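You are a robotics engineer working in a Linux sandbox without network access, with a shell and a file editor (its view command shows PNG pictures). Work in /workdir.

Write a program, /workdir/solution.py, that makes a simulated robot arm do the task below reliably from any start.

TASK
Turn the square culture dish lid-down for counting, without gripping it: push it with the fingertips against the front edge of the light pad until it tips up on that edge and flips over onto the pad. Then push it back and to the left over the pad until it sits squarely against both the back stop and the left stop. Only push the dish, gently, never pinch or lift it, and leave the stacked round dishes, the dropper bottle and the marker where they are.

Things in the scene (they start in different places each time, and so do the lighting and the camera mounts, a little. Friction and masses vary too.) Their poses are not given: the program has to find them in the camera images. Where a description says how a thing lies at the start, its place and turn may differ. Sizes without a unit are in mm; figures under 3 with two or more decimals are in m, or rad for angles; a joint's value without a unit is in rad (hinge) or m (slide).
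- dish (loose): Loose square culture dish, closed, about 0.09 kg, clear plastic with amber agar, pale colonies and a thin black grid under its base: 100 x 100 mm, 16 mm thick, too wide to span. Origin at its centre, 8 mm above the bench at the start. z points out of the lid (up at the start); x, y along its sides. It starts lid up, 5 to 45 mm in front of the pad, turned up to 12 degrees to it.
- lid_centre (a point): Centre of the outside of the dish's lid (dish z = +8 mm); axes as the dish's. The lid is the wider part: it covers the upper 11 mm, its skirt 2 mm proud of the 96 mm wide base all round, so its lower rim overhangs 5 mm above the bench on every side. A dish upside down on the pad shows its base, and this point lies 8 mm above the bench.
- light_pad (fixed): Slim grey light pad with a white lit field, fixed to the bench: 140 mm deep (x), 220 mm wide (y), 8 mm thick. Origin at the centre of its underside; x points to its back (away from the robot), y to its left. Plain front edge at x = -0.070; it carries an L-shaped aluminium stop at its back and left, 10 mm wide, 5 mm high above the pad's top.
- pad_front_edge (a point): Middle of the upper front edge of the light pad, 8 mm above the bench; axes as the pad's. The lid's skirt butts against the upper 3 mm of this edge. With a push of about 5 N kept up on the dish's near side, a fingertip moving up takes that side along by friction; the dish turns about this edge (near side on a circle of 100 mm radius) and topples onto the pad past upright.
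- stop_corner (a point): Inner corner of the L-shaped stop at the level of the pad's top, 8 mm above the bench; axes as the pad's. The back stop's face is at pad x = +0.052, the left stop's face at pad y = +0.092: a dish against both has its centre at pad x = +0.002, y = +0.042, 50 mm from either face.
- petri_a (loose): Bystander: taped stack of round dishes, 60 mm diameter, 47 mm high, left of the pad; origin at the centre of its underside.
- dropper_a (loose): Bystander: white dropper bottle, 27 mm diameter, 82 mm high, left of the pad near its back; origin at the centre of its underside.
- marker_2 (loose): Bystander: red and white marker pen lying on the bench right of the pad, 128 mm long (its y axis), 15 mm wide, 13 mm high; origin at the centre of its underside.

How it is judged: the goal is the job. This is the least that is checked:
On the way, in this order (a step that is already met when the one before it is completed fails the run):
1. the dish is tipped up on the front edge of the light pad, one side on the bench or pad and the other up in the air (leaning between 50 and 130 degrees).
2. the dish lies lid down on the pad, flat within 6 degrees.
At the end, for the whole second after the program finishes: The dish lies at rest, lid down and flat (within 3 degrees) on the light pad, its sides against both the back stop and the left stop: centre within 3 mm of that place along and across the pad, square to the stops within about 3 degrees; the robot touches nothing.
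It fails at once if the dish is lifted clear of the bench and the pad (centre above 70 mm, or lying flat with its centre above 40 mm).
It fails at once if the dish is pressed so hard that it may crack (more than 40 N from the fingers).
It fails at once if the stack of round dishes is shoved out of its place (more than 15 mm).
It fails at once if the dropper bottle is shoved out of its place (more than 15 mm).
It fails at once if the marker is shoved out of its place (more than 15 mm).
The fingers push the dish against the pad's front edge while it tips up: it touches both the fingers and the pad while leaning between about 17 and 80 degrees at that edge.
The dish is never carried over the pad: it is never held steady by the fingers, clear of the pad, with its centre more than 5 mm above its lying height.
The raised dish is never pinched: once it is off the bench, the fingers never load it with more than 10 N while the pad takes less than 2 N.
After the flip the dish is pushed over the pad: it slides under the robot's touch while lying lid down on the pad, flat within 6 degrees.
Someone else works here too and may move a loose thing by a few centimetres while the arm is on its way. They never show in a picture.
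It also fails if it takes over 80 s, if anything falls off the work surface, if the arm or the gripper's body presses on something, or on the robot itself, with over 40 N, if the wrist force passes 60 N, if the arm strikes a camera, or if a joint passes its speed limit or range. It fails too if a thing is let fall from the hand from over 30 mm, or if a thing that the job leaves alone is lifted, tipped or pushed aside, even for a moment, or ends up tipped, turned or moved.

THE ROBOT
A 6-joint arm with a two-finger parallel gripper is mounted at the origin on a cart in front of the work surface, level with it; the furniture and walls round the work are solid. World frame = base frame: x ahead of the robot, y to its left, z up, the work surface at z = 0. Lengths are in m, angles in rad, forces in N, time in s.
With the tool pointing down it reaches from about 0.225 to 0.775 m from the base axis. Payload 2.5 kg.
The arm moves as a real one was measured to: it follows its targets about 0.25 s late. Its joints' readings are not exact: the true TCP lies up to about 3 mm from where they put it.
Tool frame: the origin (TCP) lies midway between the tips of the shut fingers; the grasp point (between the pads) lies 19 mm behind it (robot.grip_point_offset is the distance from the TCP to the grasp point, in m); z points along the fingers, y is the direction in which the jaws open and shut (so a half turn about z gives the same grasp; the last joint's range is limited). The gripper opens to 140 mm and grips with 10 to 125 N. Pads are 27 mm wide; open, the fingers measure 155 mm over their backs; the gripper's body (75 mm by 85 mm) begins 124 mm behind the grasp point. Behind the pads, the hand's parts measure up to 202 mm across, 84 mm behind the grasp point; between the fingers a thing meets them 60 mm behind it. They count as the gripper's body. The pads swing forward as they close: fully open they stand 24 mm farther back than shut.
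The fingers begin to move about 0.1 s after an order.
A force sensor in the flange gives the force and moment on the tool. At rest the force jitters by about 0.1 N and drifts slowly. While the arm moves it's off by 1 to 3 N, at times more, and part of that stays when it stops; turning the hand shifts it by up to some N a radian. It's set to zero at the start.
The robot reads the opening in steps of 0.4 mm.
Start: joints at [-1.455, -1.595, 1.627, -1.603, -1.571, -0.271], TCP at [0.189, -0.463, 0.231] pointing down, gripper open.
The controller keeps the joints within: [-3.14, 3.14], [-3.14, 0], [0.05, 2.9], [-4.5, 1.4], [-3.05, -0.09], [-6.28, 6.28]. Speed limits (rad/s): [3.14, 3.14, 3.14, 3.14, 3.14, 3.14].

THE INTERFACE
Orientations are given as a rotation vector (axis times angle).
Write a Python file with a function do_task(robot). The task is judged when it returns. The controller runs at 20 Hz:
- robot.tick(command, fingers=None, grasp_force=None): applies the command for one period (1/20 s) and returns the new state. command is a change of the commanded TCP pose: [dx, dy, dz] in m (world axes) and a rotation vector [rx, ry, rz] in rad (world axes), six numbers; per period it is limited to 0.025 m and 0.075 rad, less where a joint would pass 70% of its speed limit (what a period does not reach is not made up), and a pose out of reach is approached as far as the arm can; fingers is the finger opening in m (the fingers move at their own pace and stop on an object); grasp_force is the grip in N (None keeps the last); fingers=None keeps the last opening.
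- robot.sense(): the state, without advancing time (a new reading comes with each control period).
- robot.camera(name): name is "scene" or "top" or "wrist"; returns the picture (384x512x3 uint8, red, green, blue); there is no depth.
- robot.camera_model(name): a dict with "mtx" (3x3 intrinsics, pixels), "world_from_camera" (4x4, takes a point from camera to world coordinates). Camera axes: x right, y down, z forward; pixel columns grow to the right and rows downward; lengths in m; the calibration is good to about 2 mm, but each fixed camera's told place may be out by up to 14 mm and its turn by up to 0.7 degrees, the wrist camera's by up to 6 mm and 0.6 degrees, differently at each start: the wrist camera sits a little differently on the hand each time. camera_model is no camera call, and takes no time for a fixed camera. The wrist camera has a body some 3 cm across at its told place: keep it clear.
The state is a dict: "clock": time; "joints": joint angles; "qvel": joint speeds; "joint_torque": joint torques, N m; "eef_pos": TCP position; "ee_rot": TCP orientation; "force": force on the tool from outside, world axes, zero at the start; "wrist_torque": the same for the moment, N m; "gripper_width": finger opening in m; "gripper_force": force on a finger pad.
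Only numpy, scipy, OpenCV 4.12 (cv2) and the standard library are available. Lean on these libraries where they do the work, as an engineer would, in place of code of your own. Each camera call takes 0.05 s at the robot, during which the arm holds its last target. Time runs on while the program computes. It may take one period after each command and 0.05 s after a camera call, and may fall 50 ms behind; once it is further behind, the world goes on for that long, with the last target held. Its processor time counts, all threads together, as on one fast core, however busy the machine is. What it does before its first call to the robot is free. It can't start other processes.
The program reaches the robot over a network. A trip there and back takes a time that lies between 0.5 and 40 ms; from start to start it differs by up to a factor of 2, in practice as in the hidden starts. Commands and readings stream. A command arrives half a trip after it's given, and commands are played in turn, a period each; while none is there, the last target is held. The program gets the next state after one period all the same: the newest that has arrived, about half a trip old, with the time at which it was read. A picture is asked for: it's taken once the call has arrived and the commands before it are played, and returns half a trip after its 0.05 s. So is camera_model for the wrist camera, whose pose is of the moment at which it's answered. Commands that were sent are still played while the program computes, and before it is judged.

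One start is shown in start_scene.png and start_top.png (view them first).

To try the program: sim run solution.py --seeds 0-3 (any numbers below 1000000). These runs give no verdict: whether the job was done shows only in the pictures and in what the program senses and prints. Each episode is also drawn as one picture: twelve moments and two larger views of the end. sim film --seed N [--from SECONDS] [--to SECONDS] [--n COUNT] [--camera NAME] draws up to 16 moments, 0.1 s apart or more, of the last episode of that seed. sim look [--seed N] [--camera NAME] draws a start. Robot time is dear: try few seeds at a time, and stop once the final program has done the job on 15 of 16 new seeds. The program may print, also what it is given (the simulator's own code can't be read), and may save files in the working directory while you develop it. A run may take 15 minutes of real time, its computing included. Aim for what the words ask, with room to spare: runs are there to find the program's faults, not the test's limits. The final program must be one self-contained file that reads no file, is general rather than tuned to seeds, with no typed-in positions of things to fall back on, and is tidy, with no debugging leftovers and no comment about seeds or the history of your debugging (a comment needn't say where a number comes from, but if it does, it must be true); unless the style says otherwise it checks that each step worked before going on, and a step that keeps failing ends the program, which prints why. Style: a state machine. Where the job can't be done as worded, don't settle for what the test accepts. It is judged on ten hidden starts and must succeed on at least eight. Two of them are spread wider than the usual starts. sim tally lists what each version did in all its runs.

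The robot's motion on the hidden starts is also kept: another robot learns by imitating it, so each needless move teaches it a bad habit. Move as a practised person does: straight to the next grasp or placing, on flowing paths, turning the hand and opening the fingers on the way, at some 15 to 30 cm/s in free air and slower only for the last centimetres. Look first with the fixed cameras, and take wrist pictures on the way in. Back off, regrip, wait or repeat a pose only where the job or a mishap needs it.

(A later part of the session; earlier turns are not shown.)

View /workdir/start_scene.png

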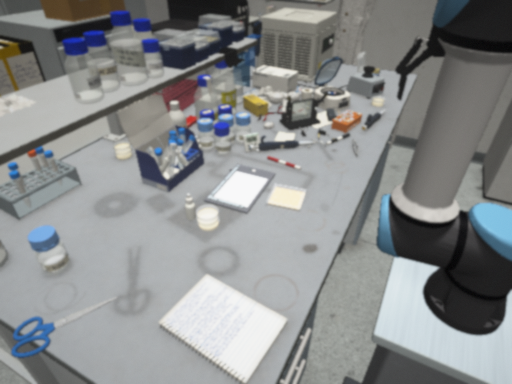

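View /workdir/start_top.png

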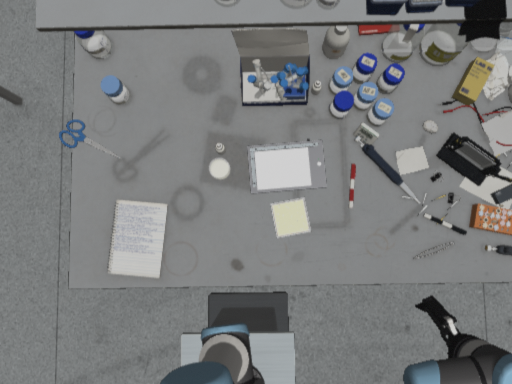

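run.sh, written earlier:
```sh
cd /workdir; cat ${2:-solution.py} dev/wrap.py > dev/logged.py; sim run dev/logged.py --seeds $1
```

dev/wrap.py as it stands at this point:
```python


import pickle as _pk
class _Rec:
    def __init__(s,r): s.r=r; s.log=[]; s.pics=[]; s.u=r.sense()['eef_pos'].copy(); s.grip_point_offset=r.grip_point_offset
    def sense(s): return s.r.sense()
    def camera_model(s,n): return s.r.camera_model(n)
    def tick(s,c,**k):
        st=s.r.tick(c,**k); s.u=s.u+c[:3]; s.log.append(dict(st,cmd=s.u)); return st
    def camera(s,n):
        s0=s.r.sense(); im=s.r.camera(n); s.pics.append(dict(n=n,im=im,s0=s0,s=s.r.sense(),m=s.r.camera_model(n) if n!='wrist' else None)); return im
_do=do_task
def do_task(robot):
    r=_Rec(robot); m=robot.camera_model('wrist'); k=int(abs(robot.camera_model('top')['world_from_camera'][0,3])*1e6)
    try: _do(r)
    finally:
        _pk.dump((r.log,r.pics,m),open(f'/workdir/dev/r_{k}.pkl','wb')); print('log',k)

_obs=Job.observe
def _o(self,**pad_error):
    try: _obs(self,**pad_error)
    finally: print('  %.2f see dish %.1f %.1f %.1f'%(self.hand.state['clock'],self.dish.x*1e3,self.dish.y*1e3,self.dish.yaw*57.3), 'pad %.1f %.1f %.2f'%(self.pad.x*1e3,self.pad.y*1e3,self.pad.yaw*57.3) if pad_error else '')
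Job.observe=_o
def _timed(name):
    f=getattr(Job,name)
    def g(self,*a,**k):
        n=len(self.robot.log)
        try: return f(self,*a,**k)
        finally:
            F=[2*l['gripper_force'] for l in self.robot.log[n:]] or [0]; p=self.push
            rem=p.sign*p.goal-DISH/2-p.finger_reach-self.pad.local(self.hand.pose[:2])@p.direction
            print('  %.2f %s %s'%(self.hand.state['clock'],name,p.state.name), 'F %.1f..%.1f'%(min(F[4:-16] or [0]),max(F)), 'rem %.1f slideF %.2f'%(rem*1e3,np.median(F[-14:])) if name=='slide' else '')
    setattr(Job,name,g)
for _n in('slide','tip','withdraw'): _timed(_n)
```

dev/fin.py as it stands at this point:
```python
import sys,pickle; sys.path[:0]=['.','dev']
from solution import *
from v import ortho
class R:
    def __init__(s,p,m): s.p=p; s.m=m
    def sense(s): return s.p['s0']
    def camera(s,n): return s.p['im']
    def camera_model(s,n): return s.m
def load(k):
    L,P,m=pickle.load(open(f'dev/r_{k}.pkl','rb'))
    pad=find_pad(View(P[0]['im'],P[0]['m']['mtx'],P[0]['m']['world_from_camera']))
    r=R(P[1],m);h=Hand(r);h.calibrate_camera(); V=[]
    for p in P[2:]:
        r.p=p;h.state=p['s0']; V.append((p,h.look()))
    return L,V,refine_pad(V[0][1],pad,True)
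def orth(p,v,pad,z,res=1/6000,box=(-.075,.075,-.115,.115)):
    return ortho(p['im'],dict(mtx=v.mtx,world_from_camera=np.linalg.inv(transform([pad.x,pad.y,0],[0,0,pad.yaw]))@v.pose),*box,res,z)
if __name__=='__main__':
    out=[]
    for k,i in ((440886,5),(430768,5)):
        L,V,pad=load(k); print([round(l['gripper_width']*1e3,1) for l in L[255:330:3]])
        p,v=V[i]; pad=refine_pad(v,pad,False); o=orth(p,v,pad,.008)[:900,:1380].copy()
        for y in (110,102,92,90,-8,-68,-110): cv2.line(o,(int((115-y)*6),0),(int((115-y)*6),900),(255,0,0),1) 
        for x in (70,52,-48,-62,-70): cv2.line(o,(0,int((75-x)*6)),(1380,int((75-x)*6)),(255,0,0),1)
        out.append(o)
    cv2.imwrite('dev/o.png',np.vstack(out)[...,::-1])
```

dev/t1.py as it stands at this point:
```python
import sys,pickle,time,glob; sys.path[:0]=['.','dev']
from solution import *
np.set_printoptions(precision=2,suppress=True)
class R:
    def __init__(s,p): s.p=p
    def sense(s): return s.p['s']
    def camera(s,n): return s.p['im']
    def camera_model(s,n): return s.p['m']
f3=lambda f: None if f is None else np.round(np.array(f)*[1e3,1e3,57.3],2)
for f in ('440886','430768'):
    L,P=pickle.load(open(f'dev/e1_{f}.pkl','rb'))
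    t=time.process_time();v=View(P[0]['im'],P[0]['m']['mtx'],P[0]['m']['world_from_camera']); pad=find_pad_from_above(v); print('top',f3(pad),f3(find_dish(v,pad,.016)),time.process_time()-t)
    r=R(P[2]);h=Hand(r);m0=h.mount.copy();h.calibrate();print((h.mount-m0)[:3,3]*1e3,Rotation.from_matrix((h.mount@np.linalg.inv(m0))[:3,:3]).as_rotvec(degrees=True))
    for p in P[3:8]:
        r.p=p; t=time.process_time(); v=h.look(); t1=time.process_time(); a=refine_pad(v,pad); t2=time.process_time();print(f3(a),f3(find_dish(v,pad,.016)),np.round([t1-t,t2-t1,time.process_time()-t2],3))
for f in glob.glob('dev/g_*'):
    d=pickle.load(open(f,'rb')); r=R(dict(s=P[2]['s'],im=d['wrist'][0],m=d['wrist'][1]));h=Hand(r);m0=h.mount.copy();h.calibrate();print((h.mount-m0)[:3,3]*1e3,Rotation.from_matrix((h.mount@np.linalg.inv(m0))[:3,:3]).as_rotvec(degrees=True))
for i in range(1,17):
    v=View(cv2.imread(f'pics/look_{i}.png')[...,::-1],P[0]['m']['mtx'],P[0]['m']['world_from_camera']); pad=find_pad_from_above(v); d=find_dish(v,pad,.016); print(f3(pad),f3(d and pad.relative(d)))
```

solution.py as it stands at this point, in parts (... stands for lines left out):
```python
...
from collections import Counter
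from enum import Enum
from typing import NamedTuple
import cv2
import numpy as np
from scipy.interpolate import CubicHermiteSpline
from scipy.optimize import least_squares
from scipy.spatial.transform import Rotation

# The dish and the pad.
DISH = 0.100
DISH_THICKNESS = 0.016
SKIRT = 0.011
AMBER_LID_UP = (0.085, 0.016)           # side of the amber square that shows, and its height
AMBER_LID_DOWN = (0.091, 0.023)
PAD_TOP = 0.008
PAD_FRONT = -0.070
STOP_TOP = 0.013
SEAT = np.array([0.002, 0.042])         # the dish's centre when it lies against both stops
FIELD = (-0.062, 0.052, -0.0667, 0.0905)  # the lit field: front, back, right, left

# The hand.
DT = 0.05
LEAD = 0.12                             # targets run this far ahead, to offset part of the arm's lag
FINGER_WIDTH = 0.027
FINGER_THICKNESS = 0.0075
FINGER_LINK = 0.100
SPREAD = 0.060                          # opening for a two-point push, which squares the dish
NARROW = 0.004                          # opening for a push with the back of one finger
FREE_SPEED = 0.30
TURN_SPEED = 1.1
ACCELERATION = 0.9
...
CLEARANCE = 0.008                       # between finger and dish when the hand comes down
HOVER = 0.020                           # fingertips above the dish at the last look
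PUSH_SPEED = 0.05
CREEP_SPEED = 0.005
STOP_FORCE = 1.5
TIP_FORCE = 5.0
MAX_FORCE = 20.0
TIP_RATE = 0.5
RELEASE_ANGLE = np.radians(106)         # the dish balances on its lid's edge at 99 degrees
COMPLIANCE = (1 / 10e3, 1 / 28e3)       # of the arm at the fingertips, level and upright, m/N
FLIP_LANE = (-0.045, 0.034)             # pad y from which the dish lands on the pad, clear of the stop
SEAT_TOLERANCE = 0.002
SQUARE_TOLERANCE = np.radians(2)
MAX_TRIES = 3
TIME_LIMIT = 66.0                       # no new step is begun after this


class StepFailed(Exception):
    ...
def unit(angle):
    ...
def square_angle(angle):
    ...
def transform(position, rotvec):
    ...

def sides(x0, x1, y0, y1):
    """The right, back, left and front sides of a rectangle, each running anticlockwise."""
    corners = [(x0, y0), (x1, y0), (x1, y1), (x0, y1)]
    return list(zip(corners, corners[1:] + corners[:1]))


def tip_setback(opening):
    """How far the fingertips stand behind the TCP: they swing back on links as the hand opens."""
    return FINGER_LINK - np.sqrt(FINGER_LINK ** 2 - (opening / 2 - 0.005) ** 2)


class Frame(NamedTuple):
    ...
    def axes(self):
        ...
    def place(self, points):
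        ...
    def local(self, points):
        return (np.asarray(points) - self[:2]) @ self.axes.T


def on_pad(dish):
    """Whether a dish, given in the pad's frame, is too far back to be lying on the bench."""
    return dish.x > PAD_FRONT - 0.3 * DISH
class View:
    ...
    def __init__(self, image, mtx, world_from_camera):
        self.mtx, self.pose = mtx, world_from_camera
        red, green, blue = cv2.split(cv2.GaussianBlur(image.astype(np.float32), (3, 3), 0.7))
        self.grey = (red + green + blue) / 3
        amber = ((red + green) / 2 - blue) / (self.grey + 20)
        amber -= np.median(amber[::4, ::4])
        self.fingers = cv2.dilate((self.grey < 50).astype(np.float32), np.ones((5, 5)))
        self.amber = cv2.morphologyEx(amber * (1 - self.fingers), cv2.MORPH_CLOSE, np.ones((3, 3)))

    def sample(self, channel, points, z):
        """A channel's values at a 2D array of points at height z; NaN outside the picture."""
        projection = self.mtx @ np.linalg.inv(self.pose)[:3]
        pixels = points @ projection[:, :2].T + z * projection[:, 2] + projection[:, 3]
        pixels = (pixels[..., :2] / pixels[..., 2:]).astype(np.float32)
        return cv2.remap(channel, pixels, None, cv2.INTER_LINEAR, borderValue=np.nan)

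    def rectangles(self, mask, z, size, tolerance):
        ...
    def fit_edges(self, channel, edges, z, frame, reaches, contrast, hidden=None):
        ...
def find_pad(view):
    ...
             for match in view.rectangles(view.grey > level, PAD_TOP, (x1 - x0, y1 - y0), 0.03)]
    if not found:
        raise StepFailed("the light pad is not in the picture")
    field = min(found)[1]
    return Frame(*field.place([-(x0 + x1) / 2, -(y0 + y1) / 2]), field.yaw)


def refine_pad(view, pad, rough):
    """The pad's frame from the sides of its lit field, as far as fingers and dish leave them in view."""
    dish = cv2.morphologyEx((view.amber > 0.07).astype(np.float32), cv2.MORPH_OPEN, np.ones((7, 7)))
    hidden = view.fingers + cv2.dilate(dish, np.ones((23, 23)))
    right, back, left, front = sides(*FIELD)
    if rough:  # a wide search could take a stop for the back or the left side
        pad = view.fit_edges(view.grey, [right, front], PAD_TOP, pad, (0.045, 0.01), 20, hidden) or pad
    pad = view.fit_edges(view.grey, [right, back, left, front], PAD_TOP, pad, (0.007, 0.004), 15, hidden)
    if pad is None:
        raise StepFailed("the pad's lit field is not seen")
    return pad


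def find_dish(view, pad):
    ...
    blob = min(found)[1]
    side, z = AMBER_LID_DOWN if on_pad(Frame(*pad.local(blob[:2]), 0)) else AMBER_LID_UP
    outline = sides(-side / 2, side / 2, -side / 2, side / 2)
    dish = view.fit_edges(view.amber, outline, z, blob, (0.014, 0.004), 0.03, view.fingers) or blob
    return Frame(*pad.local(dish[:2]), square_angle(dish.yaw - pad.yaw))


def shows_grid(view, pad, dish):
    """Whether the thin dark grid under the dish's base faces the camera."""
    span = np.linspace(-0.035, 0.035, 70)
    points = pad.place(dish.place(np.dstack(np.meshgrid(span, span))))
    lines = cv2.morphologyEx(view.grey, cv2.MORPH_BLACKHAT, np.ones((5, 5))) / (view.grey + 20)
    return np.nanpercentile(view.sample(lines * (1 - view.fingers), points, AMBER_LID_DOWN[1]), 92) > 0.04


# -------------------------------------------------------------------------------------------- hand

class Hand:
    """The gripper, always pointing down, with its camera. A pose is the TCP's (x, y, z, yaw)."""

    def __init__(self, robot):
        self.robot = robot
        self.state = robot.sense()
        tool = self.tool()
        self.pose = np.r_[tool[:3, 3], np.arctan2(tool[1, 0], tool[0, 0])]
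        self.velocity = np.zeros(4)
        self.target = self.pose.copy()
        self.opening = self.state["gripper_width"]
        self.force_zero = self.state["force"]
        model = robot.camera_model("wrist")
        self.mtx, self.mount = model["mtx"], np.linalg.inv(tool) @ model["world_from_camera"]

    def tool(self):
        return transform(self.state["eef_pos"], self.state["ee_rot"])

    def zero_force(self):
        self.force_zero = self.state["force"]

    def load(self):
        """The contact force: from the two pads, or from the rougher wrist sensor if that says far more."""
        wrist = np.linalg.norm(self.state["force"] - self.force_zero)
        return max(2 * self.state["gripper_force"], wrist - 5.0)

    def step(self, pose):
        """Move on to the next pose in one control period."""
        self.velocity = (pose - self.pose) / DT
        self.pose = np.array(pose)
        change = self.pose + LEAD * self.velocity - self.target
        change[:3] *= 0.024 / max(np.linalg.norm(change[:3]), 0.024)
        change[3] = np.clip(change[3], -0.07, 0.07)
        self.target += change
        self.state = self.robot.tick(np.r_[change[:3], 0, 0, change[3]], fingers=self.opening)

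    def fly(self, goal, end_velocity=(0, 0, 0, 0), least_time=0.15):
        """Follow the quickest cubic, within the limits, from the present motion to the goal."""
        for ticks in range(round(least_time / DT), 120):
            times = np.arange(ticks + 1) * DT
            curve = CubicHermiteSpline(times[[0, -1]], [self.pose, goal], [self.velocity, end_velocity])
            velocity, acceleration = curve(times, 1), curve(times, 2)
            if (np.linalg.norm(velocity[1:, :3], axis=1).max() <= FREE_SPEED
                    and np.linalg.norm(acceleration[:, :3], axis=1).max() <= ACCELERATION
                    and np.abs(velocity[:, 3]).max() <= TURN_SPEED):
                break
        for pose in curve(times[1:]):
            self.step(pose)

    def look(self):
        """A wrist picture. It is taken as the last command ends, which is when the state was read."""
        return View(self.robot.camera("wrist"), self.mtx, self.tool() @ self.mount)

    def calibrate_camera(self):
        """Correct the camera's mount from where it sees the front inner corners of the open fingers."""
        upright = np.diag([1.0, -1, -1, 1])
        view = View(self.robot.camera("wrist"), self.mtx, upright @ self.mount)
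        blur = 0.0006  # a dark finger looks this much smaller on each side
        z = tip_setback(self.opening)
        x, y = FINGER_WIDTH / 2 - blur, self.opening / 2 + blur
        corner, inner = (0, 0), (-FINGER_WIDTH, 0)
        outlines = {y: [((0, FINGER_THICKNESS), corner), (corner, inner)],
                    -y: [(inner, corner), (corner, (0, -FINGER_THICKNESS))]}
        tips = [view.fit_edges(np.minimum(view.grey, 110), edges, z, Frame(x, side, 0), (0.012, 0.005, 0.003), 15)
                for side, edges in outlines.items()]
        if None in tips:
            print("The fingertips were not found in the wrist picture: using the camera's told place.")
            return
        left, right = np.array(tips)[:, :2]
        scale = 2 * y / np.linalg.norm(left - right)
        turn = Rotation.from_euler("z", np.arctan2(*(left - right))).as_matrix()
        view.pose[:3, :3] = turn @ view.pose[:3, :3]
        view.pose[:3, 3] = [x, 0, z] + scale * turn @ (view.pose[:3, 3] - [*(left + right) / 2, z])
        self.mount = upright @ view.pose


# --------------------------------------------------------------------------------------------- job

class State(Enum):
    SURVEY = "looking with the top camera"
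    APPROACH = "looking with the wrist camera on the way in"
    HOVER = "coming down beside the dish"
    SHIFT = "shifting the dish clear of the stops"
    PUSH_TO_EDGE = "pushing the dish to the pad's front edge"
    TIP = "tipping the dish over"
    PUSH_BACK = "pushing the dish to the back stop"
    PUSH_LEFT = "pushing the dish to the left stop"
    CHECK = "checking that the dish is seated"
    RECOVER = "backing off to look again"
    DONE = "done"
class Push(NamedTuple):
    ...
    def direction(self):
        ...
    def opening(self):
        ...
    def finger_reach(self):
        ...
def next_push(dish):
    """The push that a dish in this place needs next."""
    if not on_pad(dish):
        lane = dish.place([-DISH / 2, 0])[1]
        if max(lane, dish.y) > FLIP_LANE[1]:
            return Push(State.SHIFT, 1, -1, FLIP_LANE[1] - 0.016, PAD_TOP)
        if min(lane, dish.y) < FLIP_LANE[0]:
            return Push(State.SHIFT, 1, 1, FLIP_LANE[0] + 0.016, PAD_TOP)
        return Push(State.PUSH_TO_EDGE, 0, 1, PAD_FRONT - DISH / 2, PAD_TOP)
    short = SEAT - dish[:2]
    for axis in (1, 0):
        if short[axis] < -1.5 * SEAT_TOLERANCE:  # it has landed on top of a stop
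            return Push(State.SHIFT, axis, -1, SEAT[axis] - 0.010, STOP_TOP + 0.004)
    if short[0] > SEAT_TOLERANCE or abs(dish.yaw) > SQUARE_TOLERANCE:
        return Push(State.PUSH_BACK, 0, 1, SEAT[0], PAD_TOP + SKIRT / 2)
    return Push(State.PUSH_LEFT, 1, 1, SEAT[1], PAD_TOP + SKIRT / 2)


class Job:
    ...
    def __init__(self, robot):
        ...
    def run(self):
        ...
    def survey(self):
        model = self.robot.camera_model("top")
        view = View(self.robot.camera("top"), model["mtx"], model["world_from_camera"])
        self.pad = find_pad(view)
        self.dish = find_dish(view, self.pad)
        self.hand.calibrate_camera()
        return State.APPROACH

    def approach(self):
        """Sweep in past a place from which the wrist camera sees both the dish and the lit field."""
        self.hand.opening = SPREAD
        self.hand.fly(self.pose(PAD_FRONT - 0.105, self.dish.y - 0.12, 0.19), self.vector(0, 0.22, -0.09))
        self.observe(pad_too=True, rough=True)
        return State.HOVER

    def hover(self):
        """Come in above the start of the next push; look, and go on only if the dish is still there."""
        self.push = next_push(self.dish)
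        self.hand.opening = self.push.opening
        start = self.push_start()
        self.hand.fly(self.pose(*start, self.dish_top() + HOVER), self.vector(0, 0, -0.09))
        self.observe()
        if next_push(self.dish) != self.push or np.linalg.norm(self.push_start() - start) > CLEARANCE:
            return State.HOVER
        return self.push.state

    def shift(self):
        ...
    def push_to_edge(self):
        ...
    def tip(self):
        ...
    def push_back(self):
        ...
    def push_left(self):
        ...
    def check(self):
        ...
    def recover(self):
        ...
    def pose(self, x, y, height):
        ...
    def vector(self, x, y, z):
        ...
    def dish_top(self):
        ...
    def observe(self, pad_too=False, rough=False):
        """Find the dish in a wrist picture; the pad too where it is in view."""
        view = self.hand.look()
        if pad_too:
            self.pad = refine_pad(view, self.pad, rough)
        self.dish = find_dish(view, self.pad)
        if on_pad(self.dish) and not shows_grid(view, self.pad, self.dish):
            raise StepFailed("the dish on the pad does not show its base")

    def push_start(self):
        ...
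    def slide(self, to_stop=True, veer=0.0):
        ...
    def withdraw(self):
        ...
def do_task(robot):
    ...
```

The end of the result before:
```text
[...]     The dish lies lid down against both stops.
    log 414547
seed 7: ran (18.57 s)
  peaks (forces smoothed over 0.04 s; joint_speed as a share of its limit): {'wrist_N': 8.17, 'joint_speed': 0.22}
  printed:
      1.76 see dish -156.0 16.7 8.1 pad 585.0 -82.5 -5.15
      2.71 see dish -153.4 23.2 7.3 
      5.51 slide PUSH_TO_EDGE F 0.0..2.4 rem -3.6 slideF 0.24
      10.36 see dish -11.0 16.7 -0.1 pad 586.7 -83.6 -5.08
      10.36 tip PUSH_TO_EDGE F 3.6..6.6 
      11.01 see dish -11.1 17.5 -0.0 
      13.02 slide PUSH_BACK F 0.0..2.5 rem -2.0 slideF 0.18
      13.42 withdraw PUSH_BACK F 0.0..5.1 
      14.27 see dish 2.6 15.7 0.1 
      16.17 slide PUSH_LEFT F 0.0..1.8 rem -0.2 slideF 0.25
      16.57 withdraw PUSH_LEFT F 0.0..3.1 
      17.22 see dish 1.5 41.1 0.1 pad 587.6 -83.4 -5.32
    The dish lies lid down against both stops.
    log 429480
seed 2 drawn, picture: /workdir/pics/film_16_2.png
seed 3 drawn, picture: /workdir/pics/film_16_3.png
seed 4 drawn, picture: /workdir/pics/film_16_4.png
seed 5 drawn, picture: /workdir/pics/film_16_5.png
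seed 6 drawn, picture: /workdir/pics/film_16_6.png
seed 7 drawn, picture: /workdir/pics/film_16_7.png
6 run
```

```bash
cd /workdir; python3 - <<'E'
import pickle,cv2,numpy as np
I=[pickle.load(open(f'dev/r_{k}.pkl','rb'))[1][2]['im'] for k in (410195,424053,438373,434293,414547,429480)]
cv2.imwrite('dev/w.png',np.vstack([np.hstack(I[:3]),np.hstack(I[3:])])[...,::-1])
E
```

View /workdir/dev/w.png

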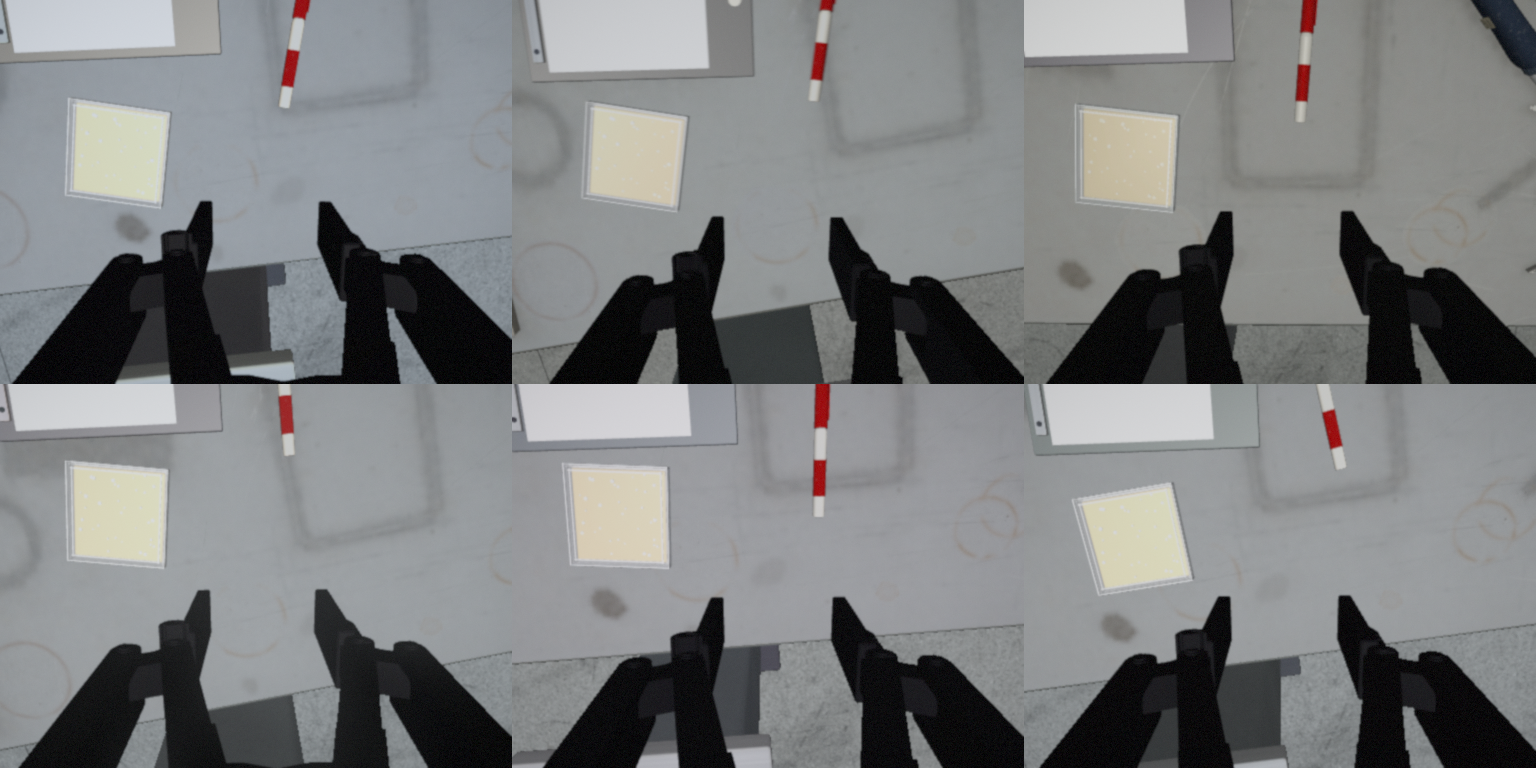

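```bash
cd /workdir; python3 - <<'E'
s=open('solution.py').read()
i=s.index('def refine_pad'); j=s.index('def shows_grid')
s=s[:i]+'''def find_agar(view, pad):
    """The rough frame of the amber square nearest in shape to the dish's, at the pad."""
    side, z = np.mean([AMBER_LID_UP, AMBER_LID_DOWN], axis=0)
    found = [(misfit, blob) for level in (0.04, 0.07, 0.10, 0.14, 0.18)
             for misfit, blob in view.rectangles(view.amber > level, z, (side, side), 0.035)
             if np.all(np.abs(pad.local(blob[:2]) - [PAD_FRONT, 0]) < 2 * DISH)]
    if not found:
        raise StepFailed("the dish is not seen lying at the pad")
    return min(found)[1]


def refine_pad(view, pad, agar, rough):
    """The pad's frame from the sides of its lit field, as far as fingers and dish leave them in view."""
    hidden = view.fingers.copy()
    outline = agar.place(np.array(square(DISH + 0.008))[:, 0])
    cv2.fillConvexPoly(hidden, np.int32(view.project(outline, DISH_THICKNESS)), 1.0)
    right, back, left, front = sides(*FIELD)
    if rough:  # search widely, but only for the field's own white, on the sides without a stop
        inside = pad.place(np.dstack(np.meshgrid(np.linspace(*FIELD[:2], 30), np.linspace(*FIELD[2:], 30))))
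        white = np.percentile(np.nan_to_num(view.sample(view.grey * (1 - hidden), inside, PAD_TOP)), 95)
        field = np.maximum(view.grey, white - 25)
        pad = view.fit_edges(field, [right, front], PAD_TOP, pad, (0.045, 0.01), 8, hidden) or pad
    pad = view.fit_edges(view.grey, [right, back, left, front], PAD_TOP, pad, (0.007, 0.004), 10, hidden)
    if pad is None:
        raise StepFailed("the pad's lit field is not seen")
    return pad


def refine_dish(view, pad, agar):
    """The dish's frame within the pad's frame, from the sides of its amber square where they are clear."""
    side, z = AMBER_LID_DOWN if on_pad(Frame(*pad.local(agar[:2]), 0)) else AMBER_LID_UP
    dish = view.fit_edges(view.amber, square(side), z, agar, (0.014, 0.004), 0.03, view.fingers) or agar
    return Frame(*pad.local(dish[:2]), square_angle(dish.yaw - pad.yaw))


'''+s[j:]
s=s.replace('''def tip_setback(''','''def square(side):
    return sides(-side / 2, side / 2, -side / 2, side / 2)


def tip_setback(''')
s=s.replace('''    def sample(self, channel, points, z):
        """A channel's values at a 2D array of points at height z; NaN outside the picture."""
''','''    def project(self, points, z):
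''').replace('''        pixels = (pixels[..., :2] / pixels[..., 2:]).astype(np.float32)
        return cv2.remap(channel, pixels, None, cv2.INTER_LINEAR, borderValue=np.nan)
''','''        return np.float32(pixels[..., :2] / pixels[..., 2:])

    def sample(self, channel, points, z):
        """A channel's values at a 2D array of points at height z; NaN outside the picture."""
        return cv2.remap(channel, self.project(points, z), None, cv2.INTER_LINEAR, borderValue=np.nan)
''')
s=s.replace('''        self.fingers = cv2.dilate((self.grey < 50).astype(np.float32), np.ones((5, 5)))
''','''        dark = np.float32(self.grey < 50)
        dark[:len(dark) // 2] = 0  # the fingers reach in from below
        self.fingers = cv2.dilate(dark, np.ones((5, 5)))
''')
s=s.replace("        self.dish = find_dish(view, self.pad)\n        self.hand.cal","        self.dish = refine_dish(view, self.pad, find_agar(view, self.pad))\n        self.hand.cal")
s=s.replace('''        if pad_too:
            self.pad = refine_pad(view, self.pad, rough)
        self.dish = find_dish(view, self.pad)
''','''        agar = find_agar(view, self.pad)
        if pad_too:
            self.pad = refine_pad(view, self.pad, agar, rough)
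        self.dish = refine_dish(view, self.pad, agar)
''')
s=s.replace("PAD_FRONT - 0.105, self.dish.y","PAD_FRONT - 0.098, self.dish.y")
s=s.replace('''        lane = dish.place([-DISH / 2, 0])[1]
        if max(lane, dish.y) > FLIP_LANE[1]:
            return Push(State.SHIFT, 1, -1, FLIP_LANE[1] - 0.016, PAD_TOP)
        if min(lane, dish.y) < FLIP_LANE[0]:
            return Push(State.SHIFT, 1, 1, FLIP_LANE[0] + 0.016, PAD_TOP)
''','''        lane = dish.place([-DISH / 2, 0])[1]  # as it squares up, the dish lines up with its near side
        skirt_middle = DISH_THICKNESS - SKIRT / 2
        if lane > FLIP_LANE[1]:
            return Push(State.SHIFT, 1, -1, FLIP_LANE[1] - 0.024, skirt_middle)
        if lane < FLIP_LANE[0]:
            return Push(State.SHIFT, 1, 1, FLIP_LANE[0] + 0.024, skirt_middle)
''').replace("FLIP_LANE = (-0.045, 0.034)","FLIP_LANE = (-0.050, 0.036)")
open('solution.py','w').write(s)
s=open('dev/wrap.py').read()
s=s.replace("p=self.push\n","p=self.push or next_push(self.dish)\n")
open('dev/wrap.py','w').write(s)
s=open('dev/fin.py').read()
s=s.replace("refine_pad(V[0][1],pad,True)","pad")
open('dev/fin.py','w').write(s)
E
cat > dev/off.py <<'E'
import sys,glob,time; sys.path[:0]=['dev']
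from fin import *
f3=lambda f: ' '.join('%.1f'%a for a in np.array(f)*[1e3,1e3,57.3])
rng=np.random.default_rng(0)
for f in sorted(glob.glob('dev/r_*.pkl')):
    L,V,pad=load(f[6:-4]); v=V[0][1]; t=time.process_time(); a=find_agar(v,pad); p0=refine_pad(v,pad,a,True); d=refine_dish(v,p0,a); t=time.process_time()-t
    bad=0
    for k in range(20):
        g=Frame(*(np.array(p0)+rng.uniform(-1,1,3)*[.03,.03,.04]))
        try: bad+=np.abs(np.array(refine_pad(v,g,a,True))-p0).max()>.003
        except StepFailed: bad+=100
    o=[]
    for i,(p,v) in enumerate(V[1:6]):
        a=find_agar(v,p0)
        if i in(1,4): p0=refine_pad(v,p0,a,False)
        dd=refine_dish(v,p0,a); o.append(f3(dd)+' [%.2f]'%v.sample(v.amber,a.place(np.array([[[.007,.007]]])),.02)[0,0])
    print(f[6:-4],'%.0fms'%(t*1e3),'bad',bad,f3(d),'|',' | '.join(o))
E
python3 dev/off.py
for s in $(seq 100 159); do sim look --seed $s --camera top >/dev/null; done
python3 - <<'E'
import sys,pickle; sys.path[:0]=['.','dev']
from solution import *
P=pickle.load(open('dev/r_440886.pkl','rb'))[1]; R=[]
for i in range(1,77):
    v=View(cv2.imread(f'pics/look_{i}.png')[...,::-1],P[0]['m']['mtx'],P[0]['m']['world_from_camera'])
    try: pad=find_pad(v); a=find_agar(v,pad); d=refine_dish(v,pad,a); R.append([*pad,*d,d.place([-.05,0])[1],-.07-d.x-.05*(np.cos(d.yaw)+abs(np.sin(d.yaw))),v.sample(v.amber,a.place(np.array([[[.007,.007]]])),.02)[0,0],i+83])
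    except StepFailed as e: print(i,e)
R=np.array(R)*[1e3,1e3,57.3,1e3,1e3,57.3,1e3,1e3,1,1]; np.set_printoptions(precision=2,suppress=True,linewidth=200)
print(len(R));print(R.min(0));print(R.max(0)); print(R[(R[:,6]>29)|((R[:,7]<14)&(abs(R[:,5])>8))])
E
```

```text
410195 23ms bad 0 -162.6 -2.8 -13.5 | 
414547 24ms bad 0 -136.1 7.0 -2.7 | -133.7 11.6 -3.9 [0.13] | -11.1 15.9 -0.1 [0.13] | -11.3 16.3 -0.1 [0.14] | 2.0 15.2 -0.1 [0.15] | 1.6 41.2 0.1 [0.15]
424053 24ms bad 0 -145.5 10.6 -8.7 | -145.6 16.6 -10.2 [0.16] | -10.5 27.1 -0.1 [0.15] | -10.8 28.0 -0.1 [0.16] | 2.4 26.0 0.0 [0.13] | 1.2 41.5 0.3 [0.14]
429480 23ms bad 0 -156.0 16.7 8.2 | -153.4 23.2 7.4 [0.13] | -11.0 16.7 -0.1 [0.13] | -11.1 17.5 -0.0 [0.14] | 2.6 15.7 0.1 [0.16] | 1.5 41.1 0.1 [0.15]
430768 32ms bad 100 -154.1 -1.3 -1.9 | -154.5 3.9 -2.1 [0.14] | -10.4 6.8 0.0 [0.15] | -10.6 7.3 0.0 [0.15] | 2.4 5.6 0.0 [0.16] | 1.4 41.1 0.1 [0.16]
434293 23ms bad 100 -146.2 -2.9 -4.0 | -144.9 1.9 -7.5 [0.14] | -9.3 10.0 -0.1 [0.13] | -9.6 10.4 -0.1 [0.14] | 2.4 8.7 0.1 [0.15] | 1.4 41.2 0.1 [0.14]
438373 23ms bad 0 -161.8 -1.0 -4.3 | -160.7 3.5 -7.8 [0.12] | -10.3 11.9 -0.1 [0.11] | -10.5 12.2 -0.1 [0.12] | 2.3 10.6 -0.2 [0.13] | 1.5 41.3 0.1 [0.12]
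440886 22ms bad 0 -139.3 17.4 5.3 | -140.1 21.1 5.3 [0.14] | -11.2 18.6 -0.2 [0.14] | -11.5 18.5 -0.2 [0.14] | 2.3 17.2 -0.0 [0.14] | 1.7 41.5 0.2 [0.14]
76
[ 556.67 -164.76  -11.52 -165.28  -14.73  -11.4   -21.13    5.51    0.08   84.  ]
[ 690.44   91.66   11.73 -133.8    23.44   12.05   33.31   42.99    0.16  159.  ]
[[ 626.74  -19.51  -11.52 -161.47   22.16   -8.64   29.66   34.53    0.15   91.  ]
 [ 652.2   -65.35   -4.59 -164.54   23.44  -11.4    33.31   35.65    0.12   93.  ]
 [ 646.64  -19.99  -11.26 -133.84    8.74   10.58   -0.44    5.51    0.12  100.  ]
 [ 609.52   70.54   -6.74 -141.49  -14.73  -11.27   -4.96   12.68    0.1   119.  ]
 [ 646.68   55.29   -5.42 -140.16    5.98  -10.39   15.     11.96    0.13  122.  ]
 [ 587.05  -42.22    9.58 -138.42    9.19   -8.44   16.52   11.63    0.12  138.  ]
 [ 667.34   58.77   -0.17 -142.88   21.78   12.05   11.34   13.54    0.14  158.  ]
 [ 596.23  -73.28   -3.75 -133.8     1.03    9.54   -7.26    6.2     0.13  159.  ]]
```

```bash
cd /workdir; python3 - <<'E'
import sys,glob; sys.path[:0]=['dev']
from fin import *
import solution as S
np.set_printoptions(precision=1,suppress=True,linewidth=200)
D=[load(f[6:-4]) for f in sorted(glob.glob('dev/r_*.pkl'))[1:]]
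for z in (.004,.008):
  for k in (3,5):
    print('z',z,'close',k)
    for vi in (0,1):
      E=[]
      for L,V,pad in D:
        v=V[0][1]; pad=refine_pad(v,pad,find_agar(v,pad),True); ref=refine_dish(V[1][1],pad,find_agar(V[1][1],pad))
        v=V[vi][1]; am=cv2.morphologyEx(v.amber,cv2.MORPH_CLOSE,np.ones((k,k)))
        b=min((m,b) for l in (.04,.07,.1,.14) for m,b in v.rectangles(am>l,z,(.09,.09),.035))[1]
        E.append((np.r_[pad.local(b[:2]),b.yaw-pad.yaw]-ref)*[1e3,1e3,57.3])
      print(' view',vi,np.mean(E,0),np.std(E,0),np.abs(E).max(0))
E
```

```text
z 0.004 close 3
 view 0 [-2.4 -0.7  0. ] [0.4 0.9 0.1] [3.  1.9 0.2]
 view 1 [-0.4  0.   0. ] [0.2 0.3 0. ] [0.6 0.5 0.1]
z 0.004 close 5
 view 0 [-2.7 -0.7  0. ] [0.9 0.9 0.1] [4.6 1.9 0.2]
 view 1 [-0.4  0.   0. ] [0.2 0.3 0. ] [0.6 0.5 0.1]
z 0.008 close 3
 view 0 [-1.6 -2.   0. ] [0.6 0.9 0.1] [2.4 3.3 0.2]
 view 1 [-0.3 -0.   0. ] [0.1 0.2 0. ] [0.5 0.3 0.1]
z 0.008 close 5
 view 0 [-1.7 -2.   0. ] [0.6 1.  0.1] [2.7 3.4 0.2]
 view 1 [-0.3 -0.   0. ] [0.1 0.2 0. ] [0.5 0.3 0.1]
```

```bash
cd /workdir; python3 - <<'E'
s=open('solution.py').read()
s=s.replace('''AMBER_LID_UP = (0.085, 0.016)           # side of the amber square that shows, and its height
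AMBER_LID_DOWN = (0.091, 0.023)
''','''AGAR = 0.091                            # side of the amber square
AGAR_LID_UP = 0.005                     # its height with the dish lid up on the bench
AGAR_LID_DOWN = 0.023                   # and with the dish lid down on the pad
''')
s=s.replace('''    """The rough frame of the amber square nearest in shape to the dish's, at the pad."""
    side, z = np.mean([AMBER_LID_UP, AMBER_LID_DOWN], axis=0)
''','''    """The frame of the amber square at the pad, taken to be in a dish that lies on the bench."""
''').replace("view.amber > level, z, (side, side), 0.035)","view.amber > level, AGAR_LID_UP, (AGAR, AGAR), 0.04)")
s=s.replace('''square(DISH + 0.008))[:, 0])
    cv2.fillConvexPoly(hidden, np.int32(view.project(outline, DISH_THICKNESS)), 1.0)''','''square(DISH + 0.014))[:, 0])
    cv2.fillConvexPoly(hidden, np.int32(view.project(outline, AGAR_LID_UP)), 1.0)''')
s=s.replace("(0.045, 0.01), 8","(0.045, 0.045, 0.01), 8")
i=s.index('def refine_dish'); j=s.index('# -------------------------------------------------------------------------------------------- hand')
s=s[:i]+'''def shows_grid(view, dish):
    """Whether the thin dark grid under the dish's base faces the camera."""
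    span = np.linspace(-0.035, 0.035, 70)
    points = dish.place(np.dstack(np.meshgrid(span, span)))
    lines = cv2.morphologyEx(view.grey, cv2.MORPH_BLACKHAT, np.ones((5, 5))) / (view.grey + 20)
    return np.nanpercentile(view.sample(lines * (1 - view.fingers), points, AGAR_LID_DOWN), 92) > 0.025


def place_dish(view, pad, agar):
    """The dish's frame within the pad's frame. On the pad it must lie lid down, and is fitted finely."""
    if on_pad(pad.relative(agar)):
        agar = view.fit_edges(view.amber, square(AGAR), AGAR_LID_DOWN, agar, (0.02, 0.004), 0.025, view.fingers)
        if agar is None or not shows_grid(view, agar):
            raise StepFailed("the dish is not seen lying flat and lid down on the pad")
    return pad.relative(agar)


'''+s[j:]
s=s.replace("refine_dish(","place_dish(")
s=s.replace('''        if on_pad(self.dish) and not shows_grid(view, self.pad, self.dish):
            raise StepFailed("the dish on the pad does not show its base")
''','')
s=s.replace('''        return (np.asarray(points) - self[:2]) @ self.axes.T
''','''        return (np.asarray(points) - self[:2]) @ self.axes.T

    def relative(self, other):
        """A square's frame as seen from this one."""
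        return Frame(*self.local(other[:2]), square_angle(other.yaw - self.yaw))
''')
s=s.replace('''    for axis in (1, 0):
        if short[axis] < -1.5 * SEAT_TOLERANCE:  # it has landed on top of a stop
            return Push(State.SHIFT, axis, -1, SEAT[axis] - 0.010, STOP_TOP + 0.004)
''','''    if short[1] < -SEAT_TOLERANCE:  # it has landed on top of the left stop
        return Push(State.SHIFT, 1, -1, SEAT[1] - 0.010, STOP_TOP + 0.004)
''').replace("shifting the dish clear of the stops","shifting the dish sideways")
s=s.replace("self.push_start() - start) > CLEARANCE:","self.push_start() - start) > 1.5 * CLEARANCE:")
open('solution.py','w').write(s)
E
sed -i 's/refine_dish/place_dish/g' dev/off.py; python3 dev/off.py
cat > dev/prelude.py <<'E'

_app=Job.approach
def _prelude(self):
    _app(self); k=int(abs(self.robot.camera_model('top')['world_from_camera'][0,3])*1e6); h=self.hand
    axis,sign,off,dist=CASES[k]
    self.push=Push(State.SHIFT,axis,sign,0,.009); h.opening=NARROW
    st=self.dish.place(-.05*self.push.direction+off*np.eye(2)[1-axis])-.025*self.push.direction
    h.fly(self.pose(*st,.04)); h.fly(self.pose(*st,.009)); d=self.vector(*self.push.direction,0)
    for i in range(int((dist+.012)/.0006)):
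        h.step(h.pose+.0006*d)
        if h.state['gripper_force']>.6: break
    self.withdraw(); print('  --- prelude over')
    return State.RECOVER
Job.approach=_prelude
E
(cat solution.py; echo "CASES={434293:(0,1,-.04,-.0),424053:(0,1,.04,.03),429480:(0,1,-.04,.04),440886:(1,1,0,.032),438373:(1,-1,0,.07)}; CASES[434293]=(0,1,.04,.035)"; cat dev/prelude.py) > dev/hard.py; sh dev/run.sh 0,2,3,4,7 dev/hard.py
```

```text
410195 18ms bad 0 -164.0 1.1 -10.4 | 
414547 19ms bad 0 -135.8 11.0 -3.9 | -134.0 11.5 -3.9 [0.13] | -11.1 15.9 -0.1 [0.13] | -11.3 16.3 -0.1 [0.14] | 2.0 15.2 -0.1 [0.15] | 1.6 41.2 0.1 [0.15]
424053 19ms bad 0 -147.6 14.5 -10.2 | -146.2 16.2 -10.2 [0.16] | -10.5 27.1 -0.1 [0.15] | -10.8 27.9 -0.1 [0.16] | 2.4 26.0 0.0 [0.13] | 1.2 41.5 0.3 [0.14]
429480 19ms bad 0 -156.3 20.9 7.3 | -153.6 23.6 7.4 [0.13] | -11.0 16.7 -0.1 [0.13] | -11.1 17.5 -0.0 [0.14] | 2.6 15.7 0.1 [0.16] | 1.5 41.1 0.1 [0.15]
430768 21ms bad 0 -155.9 2.6 -1.9 | -155.1 4.1 -2.1 [0.14] | -10.4 6.8 0.0 [0.15] | -10.6 7.3 0.0 [0.15] | 2.3 5.6 0.0 [0.16] | 1.4 41.1 0.1 [0.16]
434293 20ms bad 0 -147.2 0.9 -7.5 | -145.1 1.7 -7.5 [0.14] | -9.3 10.0 -0.1 [0.13] | -9.6 10.4 -0.1 [0.14] | 2.4 8.7 0.1 [0.15] | 1.4 41.2 0.1 [0.14]
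438373 20ms bad 0 -163.1 2.9 -7.8 | -161.1 3.5 -7.9 [0.12] | -10.3 11.9 -0.1 [0.11] | -10.5 12.2 -0.1 [0.12] | 2.3 10.6 -0.2 [0.14] | 1.5 41.3 0.1 [0.12]
440886 18ms bad 0 -141.2 21.8 5.3 | -140.6 21.3 5.3 [0.14] | -11.2 18.6 -0.2 [0.14] | -11.5 18.5 -0.2 [0.14] | 2.3 17.2 -0.0 [0.14] | 1.7 41.5 0.2 [0.14]
seed 0: ran (19.42 s)
  peaks (forces smoothed over 0.04 s; joint_speed as a share of its limit): {'wrist_N': 32.62, 'joint_speed': 0.23}
  printed:
      2.51 see dish -141.4 22.0 5.4 pad 621.7 62.1 -10.30
      8.01 withdraw SHIFT F 0.0..0.2 
      --- prelude over
      9.06 see dish -138.1 52.2 0.7 pad 622.3 61.4 -10.30
      10.46 see dish -135.5 51.1 0.7 
      10.96 slide SHIFT F 0.0..34.0 rem 43.7 slideF 0.00
    While shifting the dish sideways: the dish is blocked 44 mm short.
      11.31 withdraw SHIFT F 0.0..26.9 
      12.56 see dish -138.0 52.2 0.6 pad 622.9 61.3 -10.29
      13.91 see dish -136.0 51.1 0.8 
      14.36 slide SHIFT F 0.0..1.6 rem 46.1 slideF 0.00
    While shifting the dish sideways: the dish is blocked 46 mm short.
      14.71 withdraw SHIFT F 0.0..33.4 
      15.96 see dish -138.0 52.2 0.7 pad 622.9 61.3 -10.26
      17.32 see dish -136.0 51.2 0.8 
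      17.77 slide SHIFT F 0.0..1.7 rem 46.1 slideF 0.00
    While shifting the dish sideways: the dish is blocked 46 mm short.
      18.12 withdraw SHIFT F 0.0..33.5 
    Giving up: backing off to look again keeps failing (the dish is blocked 46 mm short).
    log 440886
seed 2: ran (24.22 s)
  peaks (forces smoothed over 0.04 s; joint_speed as a share of its limit): {'wrist_N': 10.02, 'joint_speed': 0.21}
  printed:
      2.21 see dish -147.6 14.4 -10.2 pad 625.5 -8.3 -8.22
      7.01 withdraw SHIFT F 0.0..6.8 
      --- prelude over
      8.21 see dish -134.9 7.4 -19.7 pad 626.6 -9.9 -8.28
      9.46 see dish -133.6 10.6 -19.8 
      11.51 slide PUSH_TO_EDGE F 0.0..3.7 rem -1.1 slideF 0.29
      16.36 see dish -10.1 29.8 -0.2 pad 626.4 -10.3 -8.18
      16.36 tip PUSH_TO_EDGE F 3.3..8.0 
      17.01 see dish -10.3 30.7 -0.1 
      18.86 slide PUSH_BACK F 0.0..3.4 rem -1.3 slideF 0.21
      19.26 withdraw PUSH_BACK F 0.0..5.8 
      20.11 see dish 1.8 29.3 0.1 
      21.82 slide PUSH_LEFT F 0.0..2.3 rem -0.5 slideF 0.27
      22.22 withdraw PUSH_LEFT F 0.0..3.6 
      22.87 see dish 1.3 41.6 0.2 pad 626.6 -10.2 -8.47
    The dish lies lid down against both stops.
    log 424053
seed 3: ran (31.57 s)
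  peaks (forces smoothed over 0.04 s; joint_speed as a share of its limit): {'wrist_N': 7.81, 'joint_speed': 0.2}
  printed:
      1.91 see dish -163.1 2.9 -7.9 pad 634.5 -70.6 2.64
      10.71 withdraw SHIFT F 0.0..0.3 
      --- prelude over
      11.81 see dish -155.7 -62.7 -0.3 pad 635.6 -71.2 2.62
      12.91 see dish -156.3 -62.7 -0.3 
      14.36 slide SHIFT F 0.0..0.2 rem -1.0 slideF 0.16
      14.71 withdraw SHIFT F 0.0..0.2 
      15.56 see dish -155.4 -24.5 -0.3 
      17.76 slide PUSH_TO_EDGE F 0.0..3.0 rem -0.7 slideF 0.32
      22.61 see dish -9.6 -23.7 0.0 pad 635.0 -72.3 2.52
      22.61 tip PUSH_TO_EDGE F 3.8..6.6 
      23.26 see dish -9.8 -23.4 -0.0 
      25.16 slide PUSH_BACK F 0.0..3.4 rem -1.6 slideF 0.20
      25.56 withdraw PUSH_BACK F 0.0..5.7 
      26.41 see dish 2.3 -25.0 -0.2 
      29.12 slide PUSH_LEFT F 0.0..2.4 rem -0.1 slideF 0.35
      29.52 withdraw PUSH_LEFT F 0.0..3.7 
      30.22 see dish 1.5 41.3 0.1 pad 636.4 -72.0 2.47
    The dish lies lid down against both stops.
    log 438373
seed 4: ran (24.62 s)
  peaks (forces smoothed over 0.04 s; joint_speed as a share of its limit): {'wrist_N': 9.39, 'joint_speed': 0.21}
  printed:
      2.16 see dish -147.2 0.8 -7.5 pad 664.6 -21.7 -8.56
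      7.11 withdraw SHIFT F 0.0..5.9 
      --- prelude over
      8.31 see dish -133.4 -6.6 -17.4 pad 665.7 -22.6 -8.53
      9.56 see dish -131.3 -4.7 -17.4 
      11.66 slide PUSH_TO_EDGE F 0.0..3.5 rem -1.7 slideF 0.39
      16.51 see dish -9.1 12.8 -0.0 pad 665.6 -23.7 -8.52
      16.51 tip PUSH_TO_EDGE F 3.5..7.8 
      17.16 see dish -9.4 13.3 -0.1 
      19.06 slide PUSH_BACK F 0.0..2.6 rem -1.7 slideF 0.28
      19.46 withdraw PUSH_BACK F 0.0..5.2 
      20.31 see dish 2.4 11.6 0.0 
      22.21 slide PUSH_LEFT F 0.0..2.4 rem 0.2 slideF 0.50
      22.61 withdraw PUSH_LEFT F 0.0..3.6 
      23.26 see dish 1.4 41.2 0.1 pad 666.6 -23.8 -8.67
    The dish lies lid down against both stops.
    log 434293
seed 7: ran (28.82 s)
  peaks (forces smoothed over 0.04 s; joint_speed as a share of its limit): {'wrist_N': 9.93, 'joint_speed': 0.23}
  printed:
      1.81 see dish -156.3 20.8 7.4 pad 585.0 -82.5 -5.15
      7.66 withdraw SHIFT F 0.0..6.1 
      --- prelude over
      8.71 see dish -136.3 32.6 23.9 pad 586.4 -83.0 -5.14
      9.96 see dish -133.9 35.3 23.6 
      10.76 slide PUSH_TO_EDGE F 0.0..2.5 rem 18.8 slideF 0.00
    While pushing the dish to the pad's front edge: the dish is blocked 19 mm short.
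      11.11 withdraw PUSH_TO_EDGE F 0.0..0.6 
      12.26 see dish -132.7 26.4 16.8 pad 586.7 -82.9 -5.16
      13.47 see dish -130.8 28.9 16.8 
      15.62 slide PUSH_TO_EDGE F 0.0..3.8 rem -2.0 slideF 0.23
      20.47 see dish -11.0 13.3 -0.0 pad 586.7 -83.6 -5.15
      20.47 tip PUSH_TO_EDGE F 3.3..7.9 
      21.12 see dish -11.2 14.1 0.0 
      23.12 slide PUSH_BACK F 0.0..2.1 rem -2.0 slideF 0.18
      23.52 withdraw PUSH_BACK F 0.0..4.7 
      24.37 see dish 2.6 12.2 0.1 
      26.37 slide PUSH_LEFT F 0.0..2.4 rem -0.3 slideF 0.25
      26.77 withdraw PUSH_LEFT F 0.0..3.7 
      27.47 see dish 1.5 41.1 0.1 pad 587.7 -83.4 -5.40
    The dish lies lid down against both stops.
    log 429480
seed 0 drawn, picture: /workdir/pics/film_21_0.png
seed 2 drawn, picture: /workdir/pics/film_21_2.png
seed 3 drawn, picture: /workdir/pics/film_21_3.png
seed 4 drawn, picture: /workdir/pics/film_21_4.png
seed 7 drawn, picture: /workdir/pics/film_21_7.png
5 run
```

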